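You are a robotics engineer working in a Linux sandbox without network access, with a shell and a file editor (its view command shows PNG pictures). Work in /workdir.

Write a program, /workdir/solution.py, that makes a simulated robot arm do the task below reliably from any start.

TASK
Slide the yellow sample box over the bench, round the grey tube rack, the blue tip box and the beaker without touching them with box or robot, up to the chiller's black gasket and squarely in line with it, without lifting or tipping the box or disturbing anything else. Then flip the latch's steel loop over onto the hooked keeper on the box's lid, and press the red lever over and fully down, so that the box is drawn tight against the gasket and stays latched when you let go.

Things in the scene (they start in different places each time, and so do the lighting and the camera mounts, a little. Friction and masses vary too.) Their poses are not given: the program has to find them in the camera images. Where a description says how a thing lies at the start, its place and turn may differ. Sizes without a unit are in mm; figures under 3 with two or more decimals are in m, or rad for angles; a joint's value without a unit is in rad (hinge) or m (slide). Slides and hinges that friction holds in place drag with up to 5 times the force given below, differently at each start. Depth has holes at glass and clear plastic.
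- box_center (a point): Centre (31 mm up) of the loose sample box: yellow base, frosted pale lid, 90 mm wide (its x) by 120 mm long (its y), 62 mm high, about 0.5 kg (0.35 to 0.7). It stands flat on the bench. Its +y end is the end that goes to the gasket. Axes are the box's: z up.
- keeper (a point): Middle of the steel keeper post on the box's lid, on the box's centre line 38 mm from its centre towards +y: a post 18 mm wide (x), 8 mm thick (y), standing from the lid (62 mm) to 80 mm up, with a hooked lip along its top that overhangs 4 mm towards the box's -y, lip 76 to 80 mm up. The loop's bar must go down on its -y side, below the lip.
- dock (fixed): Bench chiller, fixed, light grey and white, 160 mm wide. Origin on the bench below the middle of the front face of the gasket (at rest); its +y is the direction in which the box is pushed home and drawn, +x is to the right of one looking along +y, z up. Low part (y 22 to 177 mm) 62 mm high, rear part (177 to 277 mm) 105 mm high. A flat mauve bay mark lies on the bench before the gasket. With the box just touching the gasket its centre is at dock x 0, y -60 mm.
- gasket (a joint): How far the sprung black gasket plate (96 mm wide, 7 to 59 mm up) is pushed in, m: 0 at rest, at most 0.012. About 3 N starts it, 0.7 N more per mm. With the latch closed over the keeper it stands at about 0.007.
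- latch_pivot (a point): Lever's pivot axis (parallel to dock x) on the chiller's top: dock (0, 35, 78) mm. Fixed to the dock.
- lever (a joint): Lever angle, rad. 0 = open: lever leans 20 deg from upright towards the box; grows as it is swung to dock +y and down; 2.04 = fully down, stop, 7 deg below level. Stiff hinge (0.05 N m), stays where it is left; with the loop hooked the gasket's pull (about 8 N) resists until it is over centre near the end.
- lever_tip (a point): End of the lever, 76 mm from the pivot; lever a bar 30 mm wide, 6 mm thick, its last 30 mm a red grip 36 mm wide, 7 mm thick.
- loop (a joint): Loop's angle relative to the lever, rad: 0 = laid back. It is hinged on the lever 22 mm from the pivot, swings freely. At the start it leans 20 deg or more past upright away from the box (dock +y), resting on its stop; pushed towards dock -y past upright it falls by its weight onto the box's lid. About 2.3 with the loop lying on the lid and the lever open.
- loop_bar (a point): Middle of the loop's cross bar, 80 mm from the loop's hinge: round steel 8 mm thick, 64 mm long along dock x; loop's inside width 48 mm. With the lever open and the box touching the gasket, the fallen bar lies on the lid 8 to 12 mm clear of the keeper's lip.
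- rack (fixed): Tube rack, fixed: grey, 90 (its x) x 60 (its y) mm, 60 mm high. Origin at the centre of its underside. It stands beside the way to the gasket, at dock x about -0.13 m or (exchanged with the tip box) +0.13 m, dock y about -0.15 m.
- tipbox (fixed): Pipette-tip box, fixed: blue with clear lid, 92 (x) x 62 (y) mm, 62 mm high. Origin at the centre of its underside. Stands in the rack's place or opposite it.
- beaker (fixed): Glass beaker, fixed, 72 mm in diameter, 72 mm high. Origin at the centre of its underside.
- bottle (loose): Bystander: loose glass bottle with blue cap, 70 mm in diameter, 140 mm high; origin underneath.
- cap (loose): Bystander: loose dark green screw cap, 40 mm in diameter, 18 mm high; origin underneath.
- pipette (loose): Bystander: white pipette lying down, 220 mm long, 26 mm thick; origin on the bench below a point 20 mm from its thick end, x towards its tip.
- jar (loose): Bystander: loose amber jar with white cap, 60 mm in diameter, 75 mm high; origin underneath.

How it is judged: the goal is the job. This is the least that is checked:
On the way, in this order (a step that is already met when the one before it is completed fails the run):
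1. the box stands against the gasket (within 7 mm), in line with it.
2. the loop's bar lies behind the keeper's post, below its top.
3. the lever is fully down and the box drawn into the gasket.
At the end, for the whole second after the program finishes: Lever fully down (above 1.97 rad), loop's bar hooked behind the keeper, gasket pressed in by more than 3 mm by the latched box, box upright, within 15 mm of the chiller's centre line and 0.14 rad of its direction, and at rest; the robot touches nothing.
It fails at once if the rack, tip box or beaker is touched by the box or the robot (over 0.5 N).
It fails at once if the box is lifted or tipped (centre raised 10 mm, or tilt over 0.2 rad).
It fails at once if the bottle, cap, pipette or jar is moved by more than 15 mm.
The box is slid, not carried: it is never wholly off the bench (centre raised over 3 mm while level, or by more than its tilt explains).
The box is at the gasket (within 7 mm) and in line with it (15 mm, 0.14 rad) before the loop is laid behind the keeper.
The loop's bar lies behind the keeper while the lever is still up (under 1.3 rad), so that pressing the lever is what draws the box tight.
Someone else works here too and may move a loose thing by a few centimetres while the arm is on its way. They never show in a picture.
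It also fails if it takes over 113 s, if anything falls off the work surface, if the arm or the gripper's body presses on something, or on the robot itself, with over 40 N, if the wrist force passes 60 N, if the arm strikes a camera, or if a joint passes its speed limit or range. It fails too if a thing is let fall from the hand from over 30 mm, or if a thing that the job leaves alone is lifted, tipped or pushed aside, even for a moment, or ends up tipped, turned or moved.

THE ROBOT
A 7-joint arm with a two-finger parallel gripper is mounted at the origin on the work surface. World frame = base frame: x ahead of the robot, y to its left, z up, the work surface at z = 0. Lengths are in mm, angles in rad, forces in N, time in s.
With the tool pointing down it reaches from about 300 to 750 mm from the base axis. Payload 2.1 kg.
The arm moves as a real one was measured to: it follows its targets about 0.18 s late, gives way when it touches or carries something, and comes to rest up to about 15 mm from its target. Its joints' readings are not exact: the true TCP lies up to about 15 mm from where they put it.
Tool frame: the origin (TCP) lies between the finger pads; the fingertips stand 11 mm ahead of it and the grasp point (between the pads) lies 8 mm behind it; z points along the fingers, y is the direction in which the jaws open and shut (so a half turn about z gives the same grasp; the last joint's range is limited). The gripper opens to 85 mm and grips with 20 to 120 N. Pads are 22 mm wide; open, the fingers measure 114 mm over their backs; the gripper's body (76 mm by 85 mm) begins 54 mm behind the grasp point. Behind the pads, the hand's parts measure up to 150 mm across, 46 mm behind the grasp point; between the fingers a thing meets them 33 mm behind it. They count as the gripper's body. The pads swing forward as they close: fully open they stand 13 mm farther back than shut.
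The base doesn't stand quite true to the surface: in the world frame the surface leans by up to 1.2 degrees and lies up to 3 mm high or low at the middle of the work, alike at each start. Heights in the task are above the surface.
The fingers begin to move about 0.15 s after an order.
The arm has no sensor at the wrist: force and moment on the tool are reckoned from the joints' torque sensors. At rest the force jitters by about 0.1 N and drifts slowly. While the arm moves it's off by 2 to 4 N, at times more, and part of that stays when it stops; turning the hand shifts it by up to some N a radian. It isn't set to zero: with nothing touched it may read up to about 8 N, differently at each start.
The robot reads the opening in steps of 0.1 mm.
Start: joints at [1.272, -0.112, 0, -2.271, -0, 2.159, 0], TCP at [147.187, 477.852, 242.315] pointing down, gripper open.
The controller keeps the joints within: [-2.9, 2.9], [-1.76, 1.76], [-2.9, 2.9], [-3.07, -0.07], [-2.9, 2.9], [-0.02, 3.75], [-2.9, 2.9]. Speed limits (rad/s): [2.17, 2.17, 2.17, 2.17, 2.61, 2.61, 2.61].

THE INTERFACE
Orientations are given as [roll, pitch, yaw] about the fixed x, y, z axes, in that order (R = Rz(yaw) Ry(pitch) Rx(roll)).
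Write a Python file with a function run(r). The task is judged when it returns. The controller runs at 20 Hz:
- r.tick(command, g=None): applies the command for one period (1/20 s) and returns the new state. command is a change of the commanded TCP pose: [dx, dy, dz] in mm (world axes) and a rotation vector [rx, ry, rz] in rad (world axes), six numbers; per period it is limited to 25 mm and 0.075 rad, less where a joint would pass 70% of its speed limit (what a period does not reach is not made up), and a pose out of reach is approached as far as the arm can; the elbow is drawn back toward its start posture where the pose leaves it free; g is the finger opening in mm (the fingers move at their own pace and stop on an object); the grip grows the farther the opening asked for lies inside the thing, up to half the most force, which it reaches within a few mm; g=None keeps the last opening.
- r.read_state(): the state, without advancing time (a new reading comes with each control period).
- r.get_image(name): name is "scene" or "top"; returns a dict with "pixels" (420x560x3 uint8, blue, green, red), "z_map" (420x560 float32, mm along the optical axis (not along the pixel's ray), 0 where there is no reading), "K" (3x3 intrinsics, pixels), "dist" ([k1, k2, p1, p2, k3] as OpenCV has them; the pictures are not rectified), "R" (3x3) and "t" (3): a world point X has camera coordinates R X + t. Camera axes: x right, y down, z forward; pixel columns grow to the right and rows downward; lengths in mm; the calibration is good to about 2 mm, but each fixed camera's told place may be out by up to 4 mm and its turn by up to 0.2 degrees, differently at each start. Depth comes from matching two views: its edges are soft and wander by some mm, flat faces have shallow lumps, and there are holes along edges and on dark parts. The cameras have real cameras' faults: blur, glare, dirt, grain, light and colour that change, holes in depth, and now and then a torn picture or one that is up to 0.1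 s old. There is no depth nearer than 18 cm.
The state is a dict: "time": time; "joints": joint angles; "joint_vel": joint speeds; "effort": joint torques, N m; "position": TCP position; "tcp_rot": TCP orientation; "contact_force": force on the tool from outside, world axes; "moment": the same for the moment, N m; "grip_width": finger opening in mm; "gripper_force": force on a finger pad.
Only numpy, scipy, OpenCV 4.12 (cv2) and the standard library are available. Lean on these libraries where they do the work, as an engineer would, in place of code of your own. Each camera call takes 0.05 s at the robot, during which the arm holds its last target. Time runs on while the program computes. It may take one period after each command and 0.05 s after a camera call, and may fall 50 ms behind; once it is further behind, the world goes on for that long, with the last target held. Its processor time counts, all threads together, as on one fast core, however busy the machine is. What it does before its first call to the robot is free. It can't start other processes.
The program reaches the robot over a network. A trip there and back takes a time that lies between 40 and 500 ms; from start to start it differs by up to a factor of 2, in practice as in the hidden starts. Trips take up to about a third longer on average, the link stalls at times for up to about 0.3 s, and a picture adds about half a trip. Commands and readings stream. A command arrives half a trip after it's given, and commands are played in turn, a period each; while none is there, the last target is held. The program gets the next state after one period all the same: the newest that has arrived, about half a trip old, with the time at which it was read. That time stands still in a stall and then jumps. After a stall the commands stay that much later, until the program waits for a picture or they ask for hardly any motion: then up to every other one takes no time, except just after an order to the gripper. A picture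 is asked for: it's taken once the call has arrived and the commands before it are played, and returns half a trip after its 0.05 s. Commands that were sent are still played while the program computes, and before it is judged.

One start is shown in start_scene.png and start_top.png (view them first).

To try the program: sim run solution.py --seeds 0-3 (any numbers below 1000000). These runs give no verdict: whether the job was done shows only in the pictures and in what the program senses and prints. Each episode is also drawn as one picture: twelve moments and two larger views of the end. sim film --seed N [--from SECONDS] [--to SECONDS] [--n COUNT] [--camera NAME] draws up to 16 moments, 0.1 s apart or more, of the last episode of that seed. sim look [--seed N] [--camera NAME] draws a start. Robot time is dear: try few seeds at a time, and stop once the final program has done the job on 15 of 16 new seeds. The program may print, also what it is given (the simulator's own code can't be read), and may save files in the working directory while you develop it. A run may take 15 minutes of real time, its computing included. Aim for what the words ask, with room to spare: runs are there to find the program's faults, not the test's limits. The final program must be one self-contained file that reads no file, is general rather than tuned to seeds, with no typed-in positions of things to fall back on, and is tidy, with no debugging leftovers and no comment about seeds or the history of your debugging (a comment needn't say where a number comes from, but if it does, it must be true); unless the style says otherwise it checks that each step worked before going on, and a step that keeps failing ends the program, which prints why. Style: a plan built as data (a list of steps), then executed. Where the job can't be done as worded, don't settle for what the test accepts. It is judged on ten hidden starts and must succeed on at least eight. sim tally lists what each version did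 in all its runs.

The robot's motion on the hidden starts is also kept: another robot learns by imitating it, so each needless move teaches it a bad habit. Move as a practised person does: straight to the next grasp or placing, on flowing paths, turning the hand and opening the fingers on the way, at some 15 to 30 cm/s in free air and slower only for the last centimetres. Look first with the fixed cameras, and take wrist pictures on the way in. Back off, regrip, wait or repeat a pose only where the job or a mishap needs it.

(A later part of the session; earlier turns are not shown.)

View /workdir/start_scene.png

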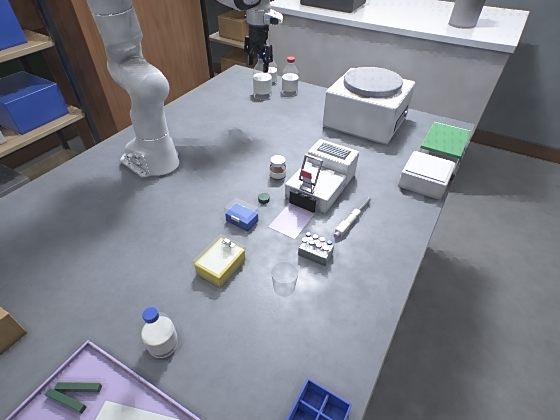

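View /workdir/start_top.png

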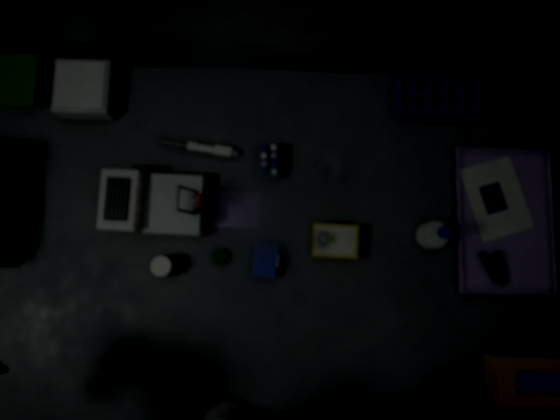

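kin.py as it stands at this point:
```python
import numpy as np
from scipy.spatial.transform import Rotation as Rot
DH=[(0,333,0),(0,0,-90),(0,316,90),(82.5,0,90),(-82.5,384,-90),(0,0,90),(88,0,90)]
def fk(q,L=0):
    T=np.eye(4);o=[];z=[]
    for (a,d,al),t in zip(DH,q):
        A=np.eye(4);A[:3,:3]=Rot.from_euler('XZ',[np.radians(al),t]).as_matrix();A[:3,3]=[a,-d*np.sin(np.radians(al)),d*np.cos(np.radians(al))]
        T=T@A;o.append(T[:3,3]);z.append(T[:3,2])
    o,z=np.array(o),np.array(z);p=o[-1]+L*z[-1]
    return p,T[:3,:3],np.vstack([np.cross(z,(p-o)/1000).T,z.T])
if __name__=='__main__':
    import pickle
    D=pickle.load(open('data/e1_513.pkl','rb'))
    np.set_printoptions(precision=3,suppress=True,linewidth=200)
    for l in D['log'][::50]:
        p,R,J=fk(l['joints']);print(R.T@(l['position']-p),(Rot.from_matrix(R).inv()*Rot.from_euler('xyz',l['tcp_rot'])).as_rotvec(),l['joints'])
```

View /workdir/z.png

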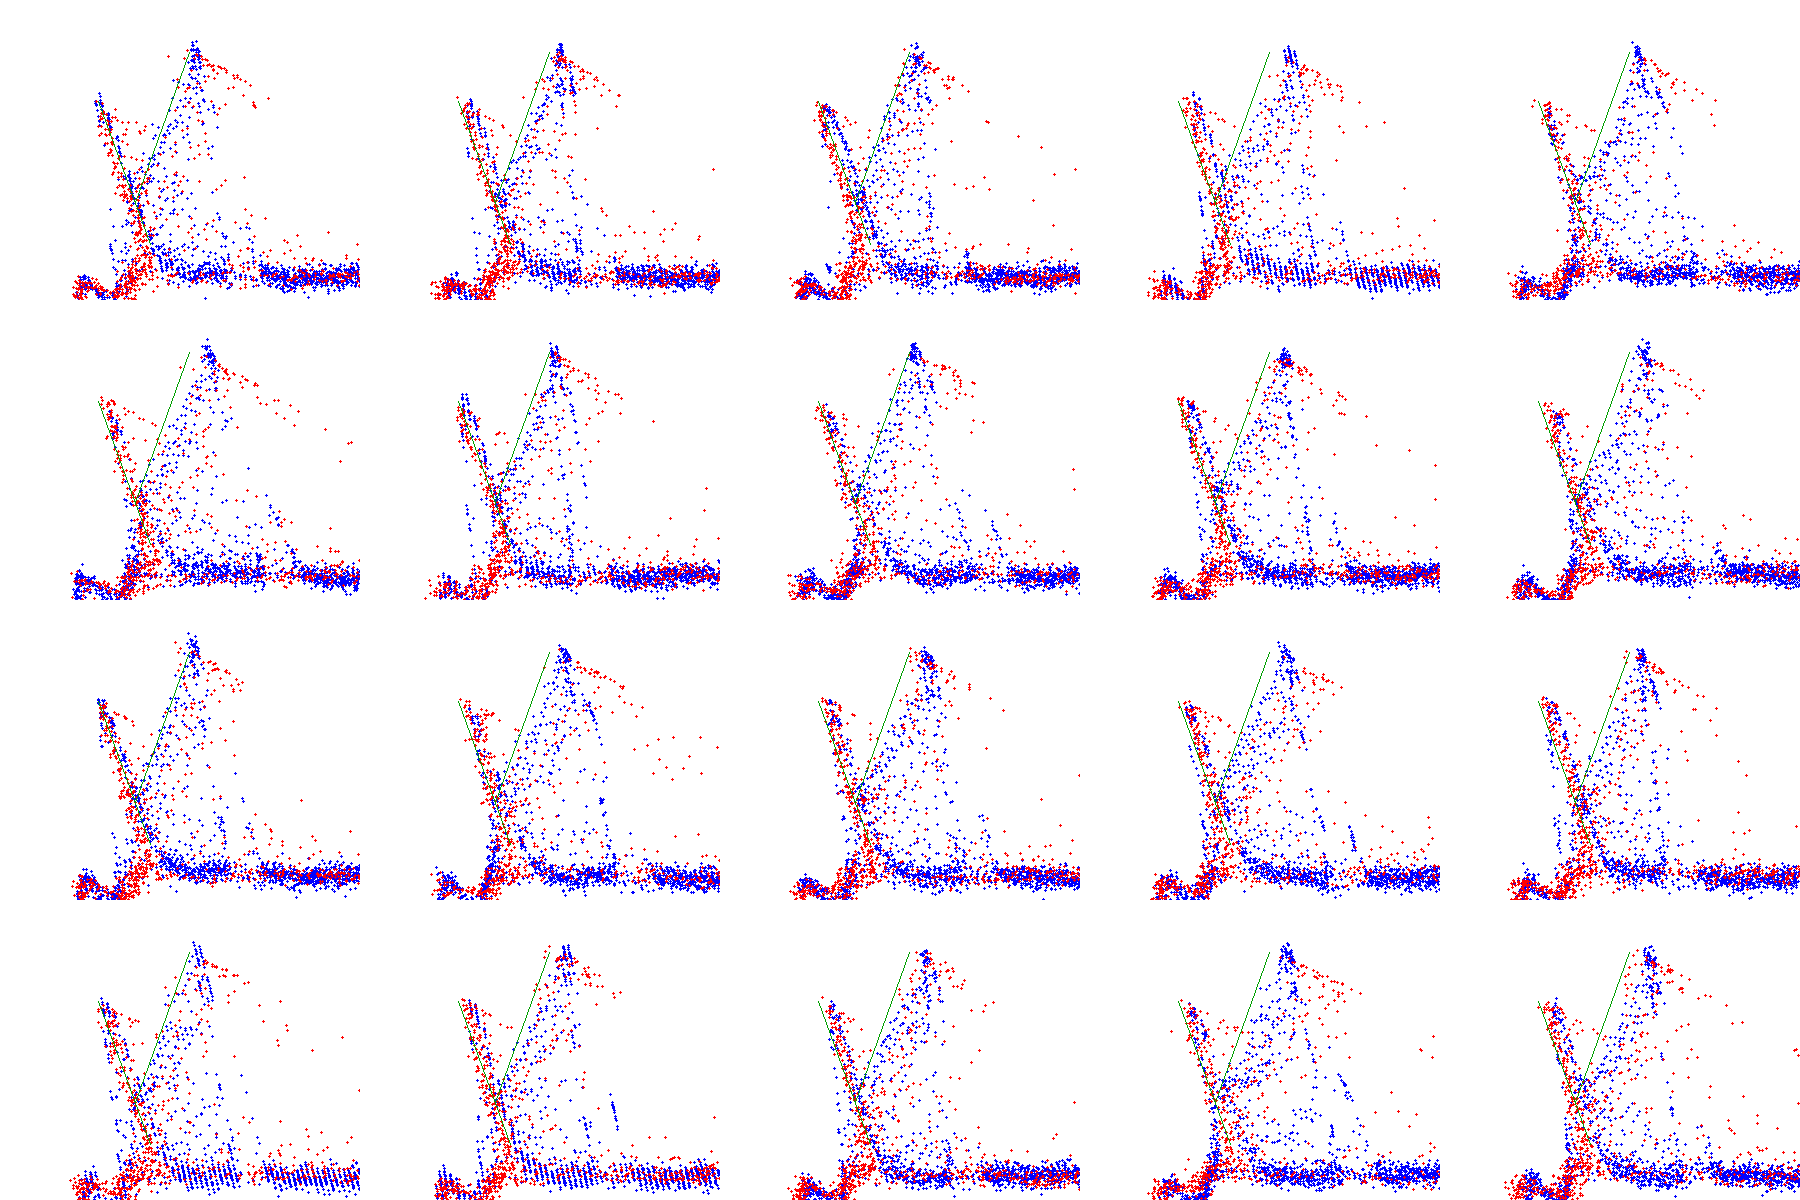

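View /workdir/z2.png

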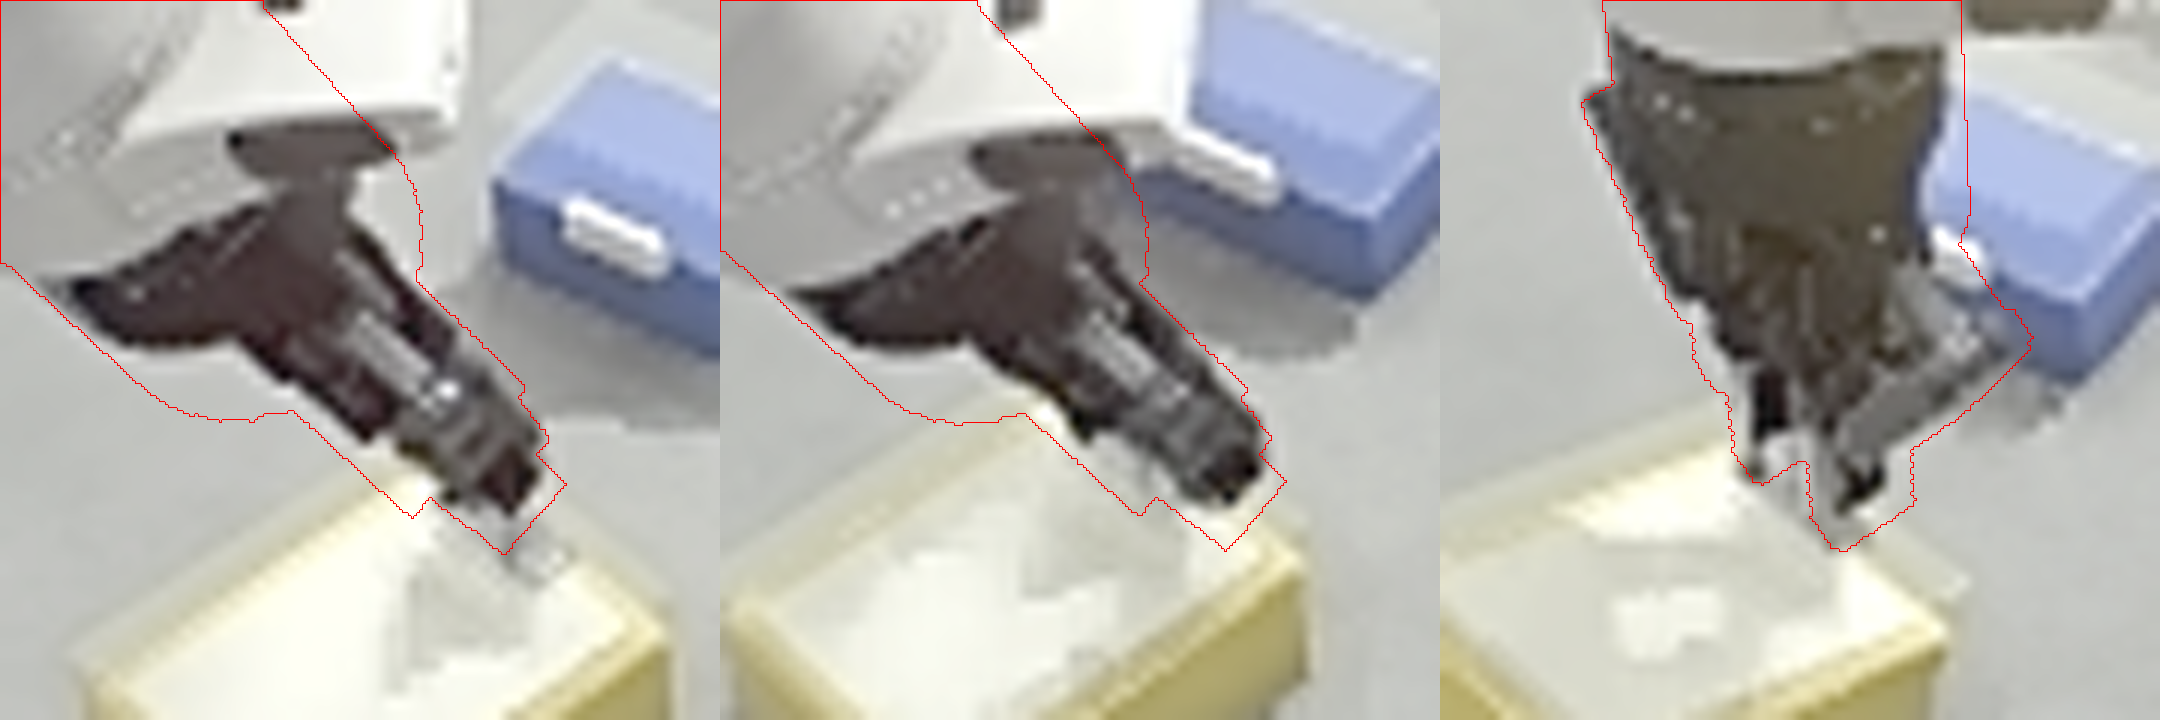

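```bash
cd /workdir; cat > solution.py <<'E'
"""Slide the sample box to the chiller's gasket and latch it there.

The box is wider than the gripper opens, so the hand holds it by its keeper
post and slides it, bearing down lightly so that it stays on the bench. The
shut fingertips then tip the loop over and press the lever down.

Lengths are in mm, angles in rad, forces in N, times in s. A *place* is
(x, y, yaw) on the bench as the scene camera sees it. A *pose* is the TCP's
position and a rotation vector (from DOWN), as the arm's readings give them.
The job itself is the list PLAN near the end of the file.
"""
from collections import deque, namedtuple

import cv2
import numpy as np
from scipy import ndimage, optimize, signal
from scipy.spatial.transform import Rotation

# The box, in its own frame.
BOX_HALF = np.array([45.0, 60.0])
LID_BOTTOM, LID_TOP = 47.0, 62.0
KEEPER_WIDTH = 18.0

# The chiller, in the dock frame: low part, rear part and gasket as (low, high) corners.
CHILLER = np.array([[[-80, 22, 0], [80, 177, 62]],
                    [[-80, 177, 0], [80, 277, 105]],
                    [[-48, 0, 7], [48, 6, 59]]], float)
SEATED_Y = -60.0                      # box centre when the box touches the gasket
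LANE_Y = -95.0                        # box centre where its line is checked
PIVOT = np.array([35.0, 78.0])        # the lever's pivot, (y, z)
LEVER_LEAN = np.radians(20)           # the open lever's lean towards the box
LEVER_DOWN = 2.04

# The hand.
DOWN = Rotation.from_euler("xyz", [np.pi, 0, np.pi / 2])    # jaws along x
TIP = 11.0                            # fingertips ahead of the TCP
PAD_HALF = 11.0
GRIP_LEAN = np.radians(25)            # leaning back keeps the hand's body off the lever
GRIP_Y, GRIP_Z = 37.0, 76.0           # TCP in the box frame, fingertips on the lid
HOVER = 45.0                          # back along the fingers from there
OPEN, PINCH, SHUT = 50.0, 5.0, 3.0
BEAR_DOWN = 5.0                       # force on the box while it slides

# Speeds, mm/s and rad/s.
FLY, NEAR, SLIDE, STROKE, CREEP, TURN = 280.0, 180.0, 130.0, 90.0, 25.0, 0.7
PERIOD = 0.05


class Failed(Exception):
    """A step did not work; the message says why."""


class Fatal(Failed):
    """A failure that must not be tried again."""


def require(condition, why):
    if not condition:
        raise Failed(why)


# ------------------------------------------------------------------ geometry

def turn(angle):
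    return np.array([[np.cos(angle), -np.sin(angle)], [np.sin(angle), np.cos(angle)]])


def wrap(angle):
    return (angle + np.pi) % (2 * np.pi) - np.pi


def to_local(place, xy):
    return (xy - place[:2]) @ turn(place[2])


def to_bench(place, xy):
    return place[:2] + xy @ turn(place[2]).T


def relative(frame, place):
    return np.append(to_local(frame, place[:2]), wrap(place[2] - frame[2]))


def compose(frame, place):
    return np.append(to_bench(frame, np.array(place[:2])), frame[2] + place[2])


def block_distance(points, low, high):
    """Signed distance from points to an axis-aligned block."""
    gap = np.maximum(low - points, points - high)
    return np.linalg.norm(np.maximum(gap, 0), axis=-1) + np.minimum(gap.max(axis=-1), 0)


def bezier(controls, count):
    points = np.array(controls, float)[:, None]
    t = np.linspace(0, 1, count)[:, None]
    while len(points) > 1:
        points = (1 - t) * points[:-1] + t * points[1:]
    return points[0]


def on_lever(angle, radius, proud=0.0):
    """Dock (y, z) of a point along the lever, `proud` of it on the side that is pressed."""
    return PIVOT + turn(LEVER_LEAN - angle) @ [-proud, radius]


def hand_skin(opening):
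    """Points on the surface of the fingers and the gripper's nose, in the tool frame."""
    half = opening / 2
    knuckle, driver = np.array([13.0, -91.0]), np.array([30.5, -97.0])
    swing = np.arccos((half - 5.7) / 57.5)
    joint = knuckle + turn(swing) @ [57.5, 0]
    elbow = driver + turn(swing - 1.0) @ [32, 0]
    back, tip = joint + [18, -6.5], joint[1] + 44.5
    links = [(knuckle, joint, 5, 18), (driver, elbow, 5, 11), (elbow, back, 5, 13),
             (back, joint, 5, 13), (back, (half + 7, tip - 28), 4, 8),
             ((half + 4, tip - 33), (half + 4, tip - 5), 4, 10)]
    grid = np.mgrid[-42:43:1.5, -75:76:1.5, -135:15:1.5].reshape(3, -1).T
    x, yz = abs(grid[:, 0]), np.c_[abs(grid[:, 1]), grid[:, 2]]
    thickness = np.interp(grid[:, 2], [-135, -95], [37, 20])
    solid = (np.hypot(x / thickness, yz[:, 0] / 40) < 1) & (grid[:, 2] < -80)
    for start, end, radius, half_width in links:
        along = np.subtract(end, start)
        t = np.clip((yz - start) @ along / (along @ along), 0, 1)
        solid |= (np.linalg.norm(yz - start - t[:, None] * along, axis=1) < radius) & (x < half_width)
    solid = solid.reshape(57, 101, 100)
    return grid[(solid & ~ndimage.binary_erosion(solid)).ravel()]


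# ---------------------------------------------------------------- perception

class Camera:
    """A fixed camera's rays, in the frame of the bench plane that it sees."""

    def __init__(self, image):
        self.K, self.dist, depth = image["K"], image["dist"], image["z_map"]
        pixels = np.indices(depth.shape[::-1], np.float32).T.reshape(-1, 1, 2)
        flat = cv2.undistortPoints(pixels, self.K, self.dist).reshape(*depth.shape, 2)
        rays = np.dstack([flat, np.ones(depth.shape)]) @ image["R"]
        eye = -image["R"].T @ image["t"]
        points = (eye + rays * depth[..., None])[depth > 0][::7]
        reach = np.hypot(points[:, 0], points[:, 1])
        points = points[(abs(points[:, 2]) < 30) & (reach > 250) & (reach < 800)]
        require(len(points) > 1000, "the bench is not seen")
        design = np.c_[points[:, :2], np.ones(len(points))]
        level = np.ones(len(points), bool)
        for _ in range(5):
            plane = np.linalg.lstsq(design[level], points[level, 2], rcond=None)[0]
            error = points[:, 2] - design @ plane
            level = abs(error) < 2.5 * error[level].std()
        self.lean = Rotation.from_rotvec([plane[1], -plane[0], 0]).as_matrix()
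        self.origin = np.array([0, 0, plane[2]])
        self.rays = rays @ self.lean
        self.eye = self.from_world(eye)
        self.R = image["R"] @ self.lean

    def from_world(self, points):
        return (points - self.origin) @ self.lean

    def to_world(self, points):
        return points @ self.lean.T + self.origin

    def project(self, points):
        """Pixel (column, row) and depth of bench-frame points."""
        local = (np.reshape(points, (-1, 3)) - self.eye) @ self.R.T
        pixels = cv2.projectPoints(local, np.zeros(3), np.zeros(3), self.K, self.dist)[0]
        return pixels.reshape(-1, 2), local[:, 2]

    def cut(self, rays, height):
        """Bench (x, y) at which rays pass the given height."""
        return self.eye[:2] + rays[..., :2] * (height - self.eye[2]) / rays[..., 2:]


class View:
    """One picture. Its holes lie at the camera's own place, far above the bench."""

    def __init__(self, image, camera=None):
        self.camera = camera or Camera(image)
        self.colour = image["pixels"].astype(np.float32)
        self.depth = image["z_map"]
        self.hole = self.depth == 0
        self.points = self.camera.eye + self.camera.rays * self.depth[..., None]
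        self.height = self.points[..., 2]

    def local_points(self, place, low, high):
        points = self.points[(self.height > low) & (self.height < high)]
        return np.c_[to_local(place, points[:, :2]), points[:, 2]]


def opened(mask, size):
    return cv2.morphologyEx(mask.astype(np.uint8), cv2.MORPH_OPEN, np.ones((size, size))) > 0


def grown(mask, size):
    return cv2.dilate(mask.astype(np.uint8), np.ones((size, size))) > 0


def fit_place(residuals, place, scales):
    for scale in scales:
        place = optimize.least_squares(residuals, place, loss="cauchy", f_scale=scale,
                                       x_scale=[1, 1, 0.01], ftol=1e-4, max_nfev=20).x
    return place


def find_box(view, expected=None):
    """Fit the lid's outline to the hole it leaves in the depth, above the yellow base."""
    camera = view.camera
    blue, green, red = cv2.split(cv2.blur(view.colour, (3, 3)))
    yellow = (np.minimum(red, green) - blue > 0.25 * red) & (green > 0.75 * red)
    yellow &= (view.height > 5) & (view.height < LID_TOP)
    labels, count = ndimage.label(opened(view.hole, 3))
    votes = np.bincount(labels[grown(yellow, 7)], minlength=count + 2)[1:]
    require(votes.max() > 20, "the yellow box is not seen")
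    lid = grown(labels == 1 + votes.argmax(), 3) & view.hole

    beyond = ~ndimage.binary_fill_holes(lid) & (view.height < LID_BOTTOM + 5)
    edge = []
    for a, b in ((np.s_[1:], np.s_[:-1]), (np.s_[:, 1:], np.s_[:, :-1])):
        crossing = (lid[a] & beyond[b]) | (lid[b] & beyond[a])
        edge.append((camera.rays[a][crossing] + camera.rays[b][crossing]) / 2)
    cuts = np.array([camera.cut(np.vstack(edge), h) for h in np.linspace(LID_BOTTOM, LID_TOP, 5)])
    require(cuts.shape[1] > 60, "the box is hidden")

    def residuals(place):
        return block_distance(to_local(place, cuts), -BOX_HALF, BOX_HALF).min(axis=0)

    def agreement(place):
        return np.mean(abs(residuals(place)) < 3)

    centre, size, angle = cv2.minAreaRect(cuts[2].astype(np.float32))
    guesses = [np.array([*centre, np.radians(angle + 90 * (size[0] > size[1]))])]
    if expected is not None:
        guesses.append(expected)
    box = max((fit_place(residuals, guess, (8, 1.5)) for guess in guesses), key=agreement)
    require(agreement(box) > 0.6, "the lid's outline does not fit the picture")

    if expected is None:
        steel = view.local_points(box, LID_TOP - 4, LID_TOP + 25)
        steel = steel[(abs(steel[:, :2]) < BOX_HALF - [20, 5]).all(axis=1)]
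        require(len(steel) > 3, "the keeper is not seen")
        reverse = np.median(steel[:, 1]) < 0
    else:
        reverse = np.cos(box[2] - expected[2]) < 0
    return np.append(box[:2], wrap(box[2] + np.pi * reverse))


def spot_dock(view):
    """The chiller's rough place, from its two flat tops."""
    def tops(height):
        level = ~opened(abs(view.height - height) > 9, 3)
        labels, count = ndimage.label(opened(level, 7))
        patches = [view.camera.cut(view.camera.rays[labels == i + 1], height) for i in range(count)]
        patches = sorted((p for p in patches if len(p) > 400), key=len, reverse=True)
        require(patches, "the chiller is not seen")
        return [np.array(cv2.minAreaRect(p.astype(np.float32))[0]) for p in patches]

    low = tops(CHILLER[0, 1, 2])[0]
    rear = min(tops(CHILLER[1, 1, 2]), key=lambda centre: np.linalg.norm(centre - low))
    yaw = np.arctan2(low[0] - rear[0], rear[1] - low[1])
    return np.append(rear - turn(yaw) @ CHILLER[1, :, :2].mean(axis=0), yaw)


def fit_dock(view, rough):
    """Refine the chiller's place on the depth points of its upright faces."""
    points = view.local_points(rough, 12, 95)
    points = points[(points[:, 2] < 52) | ((points[:, 2] > 72) & (points[:, 1] > 150))]

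    def residuals(shift):
        moved = np.c_[to_local(shift, points[:, :2]), points[:, 2]]
        return block_distance(moved[:, None], CHILLER[:, 0], CHILLER[:, 1]).min(axis=1)

    points = points[residuals(np.zeros(3)) < 20]
    require(len(points) > 100, "the chiller's sides are not seen")
    shift = fit_place(residuals, np.zeros(3), (6, 3))
    require(np.median(abs(residuals(shift))) < 4, "the chiller's shape does not fit the picture")
    return compose(rough, shift)


def map_obstacles(sightings, box):
    """Dock (x, y) of the outlines of whatever stands before the chiller, the box apart.

    `sightings` are (view, dock) pairs. A cell is free if a camera sees the bench
    there, which makes glass an obstacle too.
    """
    cells = np.mgrid[-300:300:4.0, -560:-40:4.0].transpose(1, 2, 0)
    free = block_distance(to_local(box, cells), -BOX_HALF, BOX_HALF) < 14
    for view, dock in sightings:
        floor = np.dstack([to_bench(dock, cells), np.zeros(free.shape)])
        pixels = view.camera.project(floor)[0].reshape(*free.shape, 2).astype(np.float32)
        bench = (abs(view.height) < 10).astype(np.uint8)
        free |= cv2.remap(bench, pixels, None, cv2.INTER_NEAREST) > 0
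    taken = opened(ndimage.binary_fill_holes(~free), 4)
    return cells[taken & grown(~taken, 3)]


def find_hand(view, skin, position, rotation):
    """How far the open hand is seen from the bench position that the arm reports.

    The dark outline gives the shift across the picture, the depth the shift along the view.
    """
    camera, fine, half, search = view.camera, 3, 42, 10
    pixels, depths = camera.project(position + rotation.apply(skin))
    corner = ((pixels.min(axis=0) + pixels.max(axis=0)) / 2).astype(int) - half
    require((corner >= 0).all() and (corner + 2 * half <= view.depth.shape[::-1]).all(),
            "the hand is out of the picture")
    window = np.s_[corner[1]:corner[1] + 2 * half, corner[0]:corner[0] + 2 * half]
    height, hole, light = view.height[window], view.hole[window], view.colour[window].max(axis=2)

    evidence = np.clip((0.65 - light / np.median(light[height < 10])) / 0.25, -1, 1)
    evidence[~grown(height > LID_TOP, 3)] = -1
    evidence[~grown(hole | (height < LID_TOP + 25), 5)] = 1
    evidence = cv2.resize(evidence.astype(np.float32), None, fx=fine, fy=fine)

    outline = np.zeros(evidence.shape, bool)
    cols, rows = np.clip((pixels - corner + 0.5) * fine, 0, len(outline) - 1).astype(int).T
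    outline[rows, cols] = True
    outline = ~opened(~outline, 3)
    margin = search * fine
    template = cv2.GaussianBlur(outline.astype(np.float32), (0, 0), fine)[margin:-margin, margin:-margin]
    _, best, _, at = cv2.minMaxLoc(cv2.matchTemplate(evidence, template, cv2.TM_CCORR))
    require(best > 0.4 * template.sum(), "the hand's outline does not fit the picture")
    shift = (np.array(at) - margin) / fine

    model = np.full(hole.shape, np.inf)
    cols, rows = np.clip(pixels + shift - corner + 0.5, 0, len(model) - 1).astype(int).T
    np.minimum.at(model, (rows, cols), depths)
    farther = (view.depth[window] - model)[~grown(np.isinf(model), 5) & ~hole]
    farther = farther[abs(farther) < 30]
    require(len(farther) > 15, "the hand has no depth")
    middle = pixels.mean(axis=0)
    ray, seen_ray = (cv2.getRectSubPix(camera.rays.astype(np.float32), (1, 1), tuple(p))[0, 0]
                     for p in (middle, middle + shift))
    return seen_ray * (depths.mean() + np.median(farther)) - ray * depths.mean()


def loop_lies_behind_keeper(view, dock):
    """The lid gives no depth, so points low over it behind the keeper are the loop's bar."""
    x, y, _ = view.local_points(dock, LID_TOP - 6, LID_TOP + 14).T
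    return np.sum((abs(x) < 30) & (abs(y + 46) < 8)) >= 12


def loop_stands(view, dock):
    x, y, _ = view.local_points(dock, 150, 185).T
    return np.sum((abs(x) < 35) & (abs(y - 62) < 22)) >= 15


def lever_angle(view, dock):
    """The angle that puts the lever's grip where the red is in the picture."""
    angles = np.linspace(0, 2.3, 116)
    y, z = np.array([on_lever(angle, 61) for angle in angles]).T
    track = view.camera.project(np.c_[to_bench(dock, np.c_[0 * y, y]), z])[0]
    blue, green, red = cv2.split(view.colour)
    spots = np.argwhere(opened((red > 1.6 * np.maximum(blue, green)) & (red > 40), 2))[:, ::-1]
    spots = spots[np.linalg.norm(spots[:, None] - track, axis=2).min(axis=1) < 9]
    require(len(spots) > 10, "the red lever is not seen")
    return angles[np.linalg.norm(track - spots.mean(axis=0), axis=1).argmin()]


# -------------------------------------------------------------------- motion

class Arm:
    """Streams smooth paths, trimming the command so that the readings keep to them."""

    BLEND = signal.windows.hann(11)[1:-1]     # rounds corners, starts and stops
    LEAD = 0.1                                # s of the arm's lag made up in advance
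    LATE = np.s_[-9:-4]                       # the past goals that a reading may answer to
    GAIN = 1.5                                # 1/s
    MOST_TRIM = np.array([25, 25, 25, 0.06, 0.06, 0.06])
    MOST_FORCE = 35.0

    def __init__(self, robot):
        self.robot = robot
        self.state = robot.read_state()
        self.command = self.reading()
        self.goals = deque([self.command] * 12, maxlen=12)
        self.trim = np.zeros(6)
        self.forces = deque([self.state["contact_force"]], maxlen=3)
        self.zero_force()
        self.bear_down = None

    @property
    def goal(self):
        return self.goals[-1]

    def reading(self):
        rotation = Rotation.from_euler("xyz", self.state["tcp_rot"]) * DOWN.inv()
        return np.append(self.state["position"], rotation.as_rotvec())

    def force(self):
        return np.mean(self.forces, axis=0) - self.free_force

    def zero_force(self):
        self.free_force = np.mean(self.forces, axis=0)

    def tick(self, goal, opening=None):
        velocity = (goal - self.goal) / PERIOD
        self.goals.append(goal)
        command = goal + self.LEAD * velocity + self.trim
        twist = Rotation.from_rotvec(command[3:]) * Rotation.from_rotvec(self.command[3:]).inv()
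        before = self.state["time"]
        self.state = self.robot.tick([*(command - self.command)[:3], *twist.as_rotvec()], opening)
        self.command = command
        if self.state["time"] > before:
            self.forces.append(self.state["contact_force"])
            self.correct()
        if np.linalg.norm(self.force()) > self.MOST_FORCE:
            self.unload()
            raise Fatal("the hand met something hard")

    def correct(self):
        past = np.array(self.goals)[self.LATE]
        misses = past - self.reading()
        miss = misses[np.linalg.norm(misses[:, :3], axis=1).argmin()]
        speed = np.linalg.norm(past[-1, :3] - past[0, :3]) / (PERIOD * (len(past) - 1))
        miss = miss / (1 + (speed / 120) ** 2)
        if self.bear_down is not None:
            miss[2] = self.force()[2] - self.bear_down
        step = self.GAIN * PERIOD * np.clip(miss, -self.MOST_TRIM / 2, self.MOST_TRIM / 2)
        self.trim = np.clip(self.trim + step, -self.MOST_TRIM, self.MOST_TRIM)

    def follow(self, legs, until=None):
        """Run through legs (pose, speed, opening); True if `until` ended it early."""
        poses = np.array([self.goal] + [leg[0] for leg in legs])
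        steps = np.diff(poses, axis=0)
        times = np.cumsum(np.maximum(np.linalg.norm(steps[:, :3], axis=1) / [leg[1] for leg in legs],
                                     np.linalg.norm(steps[:, 3:], axis=1) / TURN))
        pad = len(self.BLEND) // 2
        clock = PERIOD * np.arange(1 - pad, times[-1] / PERIOD + pad + 1)
        path = np.array([np.interp(clock, [0, *times], column) for column in poses.T]).T
        path = ndimage.convolve1d(path, self.BLEND / self.BLEND.sum(), axis=0, mode="nearest")
        for goal, leg in zip(path, np.searchsorted(times[:-1], clock)):
            self.tick(goal, legs[leg][2])
            if until and until():
                return True
        return False

    def hold(self, seconds, opening=None, until=None):
        for _ in range(round(seconds / PERIOD)):
            self.tick(self.goal, opening)
            if until and until():
                return True
        return False

    def adopt(self, goal):
        """Call another pose the goal, the command staying where it is."""
        self.trim = self.trim + self.goal - goal
        self.goals.extend([goal] * self.goals.maxlen)

    def unload(self):
        """Ease the command back to where the hand is, so that it does not spring."""
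        self.bear_down = None
        self.adopt(self.reading())
        for trim in np.linspace(self.trim, 0, 5)[1:]:
            self.trim = trim
            self.tick(self.goal)


# ------------------------------------------------------------------- the job

class Job:
    """What is known of the scene, and the actions and checks that PLAN is made of."""

    def __init__(self, robot):
        self.skin = hand_skin(OPEN)
        self.robot, self.arm = robot, Arm(robot)
        self.camera = self.view = self.box = self.dock = self.obstacles = self.route = None
        self.error = np.zeros(3)              # true TCP minus its reading

    def look(self):
        self.view = View(self.robot.get_image("scene"), self.camera)
        self.arm.hold(PERIOD)

    def see(self, measure):
        """Take a picture and measure it; a bad picture is taken again."""
        for _ in range(2):
            self.look()
            try:
                return measure()
            except Failed:
                pass
        self.look()
        return measure()

    def see_box(self, expected):
        self.box = self.see(lambda: find_box(self.view, expected))
        return relative(self.dock, self.box)

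    def pose(self, place, y, z, lean=0.0, back=0.0):
        """The TCP at (0, y, z) of a place, the hand leaning to its -y and drawn `back`."""
        rotation = Rotation.from_euler("ZX", [place[2], lean])
        point = np.append(to_bench(place, np.array([0, y])), z) + rotation.apply([0, 0, back])
        return np.append(self.camera.to_world(point - self.error), rotation.as_rotvec())

    def grip_pose(self, box, back=0.0):
        return self.pose(box, GRIP_Y, GRIP_Z, GRIP_LEAN, back)

    def tip_pose(self, y, z):
        """The upright hand with its fingertips at dock (0, y, z)."""
        return self.pose(self.dock, y, z + TIP)

    def tcp(self):
        return self.camera.from_world(self.arm.reading()[:3]) + self.error

    def carried(self, box):
        """The pose that brings the held box from where it was last seen to a place."""
        shift = self.grip_pose(box) - self.grip_pose(self.box)
        return self.held_at + shift

    # Actions.

    def survey(self):
        top, scene = View(self.robot.get_image("top")), View(self.robot.get_image("scene"))
        self.camera = scene.camera
        rough = spot_dock(top)
        self.dock, self.box = fit_dock(scene, rough), find_box(scene)
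        self.obstacles = map_obstacles([(top, fit_dock(top, rough)), (scene, self.dock)],
                                       relative(self.dock, self.box))

    def reach(self):
        start, end = self.arm.goal, self.grip_pose(self.box, HOVER)
        middle = (start + end) / 2
        span = np.linalg.norm((end - start)[:2])
        middle[:2] *= 1 + 0.15 * span / np.linalg.norm(middle[:2])
        middle[2] += 0.15 * span
        self.arm.follow([(pose, FLY, OPEN) for pose in bezier([start, middle, end], 20)[1:]])
        self.arm.hold(0.2)

    def aim(self):
        """Find the box again, and the hand beside it, in one picture."""
        def measure():
            reading = self.arm.reading()
            rotation = Rotation.from_matrix(self.camera.lean.T) * Rotation.from_rotvec(reading[3:]) * DOWN
            return (find_box(self.view, self.box),
                    find_hand(self.view, self.skin, self.camera.from_world(reading[:3]), rotation))

        for _ in range(3):
            self.box, self.error = self.see(measure)
            if np.linalg.norm((self.grip_pose(self.box, HOVER) - self.arm.reading())[:2]) < 25:
                return
            self.reach()
        raise Failed("the box does not stay where it was seen")

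    def plan_route(self):
        """The shortest sweep into the lane that keeps well clear of everything."""
        start = relative(self.dock, self.box)
        routes = [bezier([start, [0, y, 0], [0, y, 0], [0, LANE_Y, 0]], 30)
                  for y in np.arange(LANE_Y, min(start[1], LANE_Y) - 90, -15)]

        def clearance(route):
            return min(block_distance(to_local(place, self.obstacles), -BOX_HALF, BOX_HALF).min(initial=99)
                       for place in route[1:])

        room = np.array([clearance(route) for route in routes])
        require(room.max() > 10, "there is no clear way to the gasket")
        self.route = routes[np.argmax(room >= min(room.max() - 2, 32))]

    def grasp(self):
        arm = self.arm
        arm.zero_force()
        landed = arm.follow([(self.grip_pose(self.box, 30), 60, OPEN),
                             (self.grip_pose(self.box, 12), 40, OPEN),
                             (self.grip_pose(self.box, -18), CREEP, OPEN)],
                            until=lambda: arm.force()[2] > 3 and self.tcp()[2] < GRIP_Z + 25)
        require(landed, "the fingertips did not meet the lid")
        require(self.tcp()[2] < GRIP_Z + 12, "the fingertips stopped above the lid")
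        arm.adopt(arm.reading())
        arm.bear_down = BEAR_DOWN
        arm.hold(1.2, PINCH, until=lambda: arm.state["gripper_force"] > 15)
        self.held_at = arm.reading()
        arm.adopt(self.held_at)

    def slide(self):
        self.arm.follow([(self.carried(compose(self.dock, place)), SLIDE, PINCH) for place in self.route[1:]])
        self.arm.hold(0.2)

    def seat(self):
        """Square the box up on the last stretch and bring it on to the gasket."""
        arm = self.arm
        self.held_at = arm.reading()
        legs = [(self.carried(compose(self.dock, [0, y, 0])), speed, PINCH)
                for y, speed in ((SEATED_Y - 15, 40), (SEATED_Y + 10, CREEP))]
        hand_at_gasket = to_local(self.dock, self.tcp()[:2])[1] + SEATED_Y - relative(self.dock, self.box)[1]

        def home():
            return to_local(self.dock, self.tcp()[:2])[1] > hand_at_gasket - 1

        arrived = arm.follow(legs, until=home) or arm.hold(1.5, until=home)
        arm.hold(0.15)
        self.box = compose(self.dock, [0, SEATED_Y, 0])
        self.error += self.camera.from_world(self.grip_pose(self.box)[:3]) - self.camera.from_world(arm.reading()[:3])
        require(arrived, "the box stopped short of the gasket")

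    def let_go(self):
        """Release whatever is held or touched and draw back along the fingers."""
        self.arm.unload()
        pose = self.arm.goal.copy()
        pose[:3] += Rotation.from_rotvec(pose[3:]).apply([0, 0, HOVER])
        self.arm.follow([(pose, STROKE, OPEN)])

    def go_behind_loop(self):
        self.arm.unload()
        self.arm.follow([(self.grip_pose(self.box, 40), STROKE, OPEN - 10),
                         (self.pose(self.dock, -22, 205, GRIP_LEAN / 2), NEAR, SHUT),
                         (self.tip_pose(92, 203), NEAR, SHUT),
                         (self.tip_pose(97, 162), STROKE, SHUT)])

    def flip_loop(self):
        self.arm.follow([(self.tip_pose(45, 165), STROKE, SHUT),
                         (self.tip_pose(-20, 167), STROKE, SHUT),
                         (self.tip_pose(-24, 138), STROKE, SHUT)])

    def press_lever(self):
        """Sweep the fingertips' leading edge round with the lever, until its stop pushes back."""
        arm = self.arm
        arm.zero_force()
        edges = [on_lever(angle, radius, 3.5) for angle, radius in np.linspace([LEVER_LEAN, 62], [1.9, 67], 12)]
        legs = [(self.tip_pose(y - PAD_HALF, z), STROKE, SHUT) for y, z in edges]
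        legs.append((self.tip_pose(edges[-1][0] - PAD_HALF, 50), CREEP, SHUT))
        low = on_lever(LEVER_DOWN, 46, 3.5)[1] + TIP + 8
        stopped = arm.follow(legs, until=lambda: arm.force()[2] > 11 and self.tcp()[2] < low)
        arm.hold(0.15)
        require(stopped, "the lever did not reach its stop")

    def withdraw(self):
        self.arm.unload()
        self.arm.follow([(self.tip_pose(85, 170), NEAR, SHUT)])

    # Checks.

    def keeper_held(self):
        width = self.arm.state["grip_width"]
        require(abs(width - KEEPER_WIDTH) < 5, f"the fingers stand at {width:.0f} mm, not on the keeper")

    def box_in_lane(self):
        self.keeper_held()
        x, y, yaw = self.see_box(compose(self.dock, self.route[-1]))
        require(abs(x) < 25 and abs(yaw) < 0.25, f"the box is {x:.0f} mm and {yaw:.2f} rad off the lane")

    def box_seated(self):
        x, y, yaw = self.see_box(self.box)
        require(abs(x) < 8 and y > SEATED_Y - 4 and abs(yaw) < 0.08,
                f"the box is {x:.0f} mm aside, {SEATED_Y - y:.0f} mm short and {yaw:.2f} rad askew")

    def loop_laid(self):
        self.see(lambda: require(loop_lies_behind_keeper(self.view, self.dock),
                                 "the loop does not lie behind the keeper"))

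    def latched(self):
        x, y, yaw = self.see_box(self.box)
        angle = lever_angle(self.view, self.dock)
        require(angle > LEVER_DOWN - 0.15, f"the lever stands at {angle:.2f} rad")
        require(y > SEATED_Y + 3, f"the box is drawn in by only {y - SEATED_Y:.0f} mm")


Step = namedtuple("Step", "name action check recover resume", defaults=(None, None, None))

PLAN = [
    Step("survey", Job.survey, resume="survey"),
    Step("reach", Job.reach),
    Step("aim", Job.aim, Job.plan_route, resume="aim"),
    Step("grasp", Job.grasp, Job.keeper_held, Job.let_go, "aim"),
    Step("slide", Job.slide, Job.box_in_lane, Job.let_go, "aim"),
    Step("seat", Job.seat, Job.keeper_held, Job.let_go, "aim"),
    Step("go behind loop", Job.go_behind_loop, Job.box_seated),
    Step("flip loop", Job.flip_loop, Job.loop_laid),
    Step("press lever", Job.press_lever),
    Step("withdraw", Job.withdraw, Job.latched),
]
TRIES = 3


def run(r):
    job = Job(r)
    names = [step.name for step in PLAN]
    failures = dict.fromkeys(names, 0)
    index = 0
    while index < len(PLAN):
        step = PLAN[index]
        try:
            step.action(job)
            if step.check:
                step.check(job)
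            index += 1
        except Failed as why:
            failures[step.name] += 1
            print(f"{step.name}: {why}")
            if step.recover:
                step.recover(job)
            if isinstance(why, Fatal) or not step.resume or failures[step.name] == TRIES:
                print(f"Giving up at '{step.name}'.")
                return
            index = names.index(step.resume)
    print("The box is latched.")
E
cat > rec.py <<'E'
import pickle,time,traceback
exec(open('/workdir/solution.py').read());_run=run
np.set_printoptions(precision=2,suppress=True,linewidth=200)
class Proxy:
    def __init__(s,r): s.r=r;s.log=[];s.pics=[];s.tag='';s.job=None
    def read_state(s): return s.r.read_state()
    def get_image(s,n):
        im=s.r.get_image(n);s.pics.append(dict(tag=s.tag,name=n,image=im,state=s.r.read_state(),n=len(s.log)));return im
    def tick(s,c,g=None):
        st=s.r.tick(c,g);a=s.job.arm;s.log.append(dict(st,goal=a.goal,trim=a.trim,tag=s.tag,g=g,f0=a.free_force,err=s.job.error.copy()));return st
def run(r):
    p=Proxy(r)
    def W(f):
        if f is None: return None
        def g(job):
            p.job=job;p.tag=f.__name__
            try: f(job)
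            finally:
                if job.box is not None and job.dock is not None:
                    t=job.tcp();print('%5.1f %-15s'%(job.arm.state['time'],f.__name__),'box',relative(job.dock,job.box),'tcp',np.r_[to_local(job.dock,t[:2]),t[2]].round(1),'err',job.error.round(1),'F',job.arm.force().round(1),'w %.1f'%job.arm.state['grip_width'])
        return g
    PLAN[:]=[s._replace(action=W(s.action),check=W(s.check),recover=W(s.recover)) for s in PLAN]
    try: _run(p)
    except Exception: print(traceback.format_exc())
    tag='%.0f'%(-p.pics[0]['image']['t'][0]*1000);print('saved',tag)
    pickle.dump(dict(log=p.log,pics=p.pics,dock=p.job.dock),open('/workdir/data/run_%s.pkl'%tag,'wb'))
E
cat > off.py <<'E'
from solution import *
import glob,pickle,time
np.set_printoptions(precision=2,suppress=True,linewidth=200)
t=time.time();skin=hand_skin(OPEN);print(len(skin),time.time()-t)
ims=[]
for f in sorted(glob.glob('data/cap*')):
    D=pickle.load(open(f,'rb'))
    class R:
        def get_image(s,n): return D[n][0]
    j=Job.__new__(Job);j.robot=R();t=time.time();j.survey();t1=time.time();j.plan_route()
    room=min(block_distance(to_local(p,j.obstacles),-BOX_HALF,BOX_HALF).min() for p in j.route)
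    v=View(D['scene'][0]);print(relative(j.dock,j.box),'%.1f %.2f %.2f'%(room,t1-t,time.time()-t1),lever_angle(v,j.dock),loop_stands(v,j.dock),loop_lies_behind_keeper(v,j.dock))
    im=np.full((330,360,3),255,np.uint8);px=lambda p:(np.array(p)*[.6,-.6]+[180,-10]).astype(np.int32)
    for o in j.obstacles: cv2.circle(im,tuple(px(o)),1,(0,0,0),-1)
    for p in j.route[::2]: cv2.polylines(im,[px(to_bench(p,BOX_HALF*[[1,1],[1,-1],[-1,-1],[-1,1]]))],True,(0,150,255))
    ims.append(im)
cv2.imwrite('z.png',np.vstack([np.hstack(ims[i:i+5]) for i in range(0,20,5)]))
D=pickle.load(open('data/e1_513.pkl','rb'));cam=Camera(D['pics']['start']['scene'])
for n in('hover','touch'):
    v=View(D['pics'][n]['scene'],cam);s=D['pics'][n]['state'];t=time.time()
    print(find_hand(v,skin,cam.from_world(s['position']),Rotation.from_matrix(cam.lean.T)*Rotation.from_euler('xyz',s['tcp_rot'])),find_box(v,D['b']),time.time()-t)
print(find_box(View(D['pics']['start']['scene'])))
E
python3 off.py
```

View /workdir/z.png

```text
17126 0.16744446754455566
[-108.66 -356.62    0.05] 35.2 0.12 0.04 0.0 True False
[-118.34 -322.91   -0.26] 34.5 0.12 0.04 0.019999999999999997 True False
[ -88.18 -370.52   -0.08] 32.2 0.11 0.05 0.0 True False
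[-117.73 -353.16   -0.17] 35.1 0.11 0.04 0.05999999999999999 True False
[ -90.09 -357.16   -0.16] 32.7 0.11 0.04 0.039999999999999994 True False
[ -73.03 -346.02    0.04] 36.2 0.11 0.04 0.09999999999999998 True False
[-117.57 -357.46   -0.21] 33.6 0.11 0.04 0.0 True False
[-105.37 -327.34    0.16] 35.2 0.12 0.04 0.0 True False
[ -82.17 -325.07    0.1 ] 32.7 0.11 0.04 0.05999999999999999 True False
[-108.13 -334.9     0.01] 36.6 0.11 0.04 0.05999999999999999 True False
[-106.94 -365.54   -0.2 ] 32.6 0.11 0.04 0.0 True False
[ -74.21 -341.92   -0.09] 34.7 0.11 0.04 0.07999999999999999 True False
[ -88.73 -334.81   -0.22] 34.3 0.11 0.04 0.05999999999999999 True False
[ -90.11 -346.31    0.11] 32.7 0.12 0.04 0.019999999999999997 True False
Traceback (most recent call last):
  File "/workdir/off.py", line 12, in <module>
    v=View(D['scene'][0]);print(relative(j.dock,j.box),'%.1f %.2f %.2f'%(room,t1-t,time.time()-t1),lever_angle(v,j.dock),loop_stands(v,j.dock),loop_lies_behind_keeper(v,j.dock))
                                                                                                   ~~~~~~~~~~~^^^^^^^^^^
  File "/workdir/solution.py", line 355, in lever_angle
    require(len(spots) > 10, "the red lever is not seen")
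    ~~~~~~~^^^^^^^^^^^^^^^^^^^^^^^^^^^^^^^^^^^^^^^^^^^^^^
  File "/workdir/solution.py", line 59, in require
    raise Failed(why)
solution.Failed: the red lever is not seen
```

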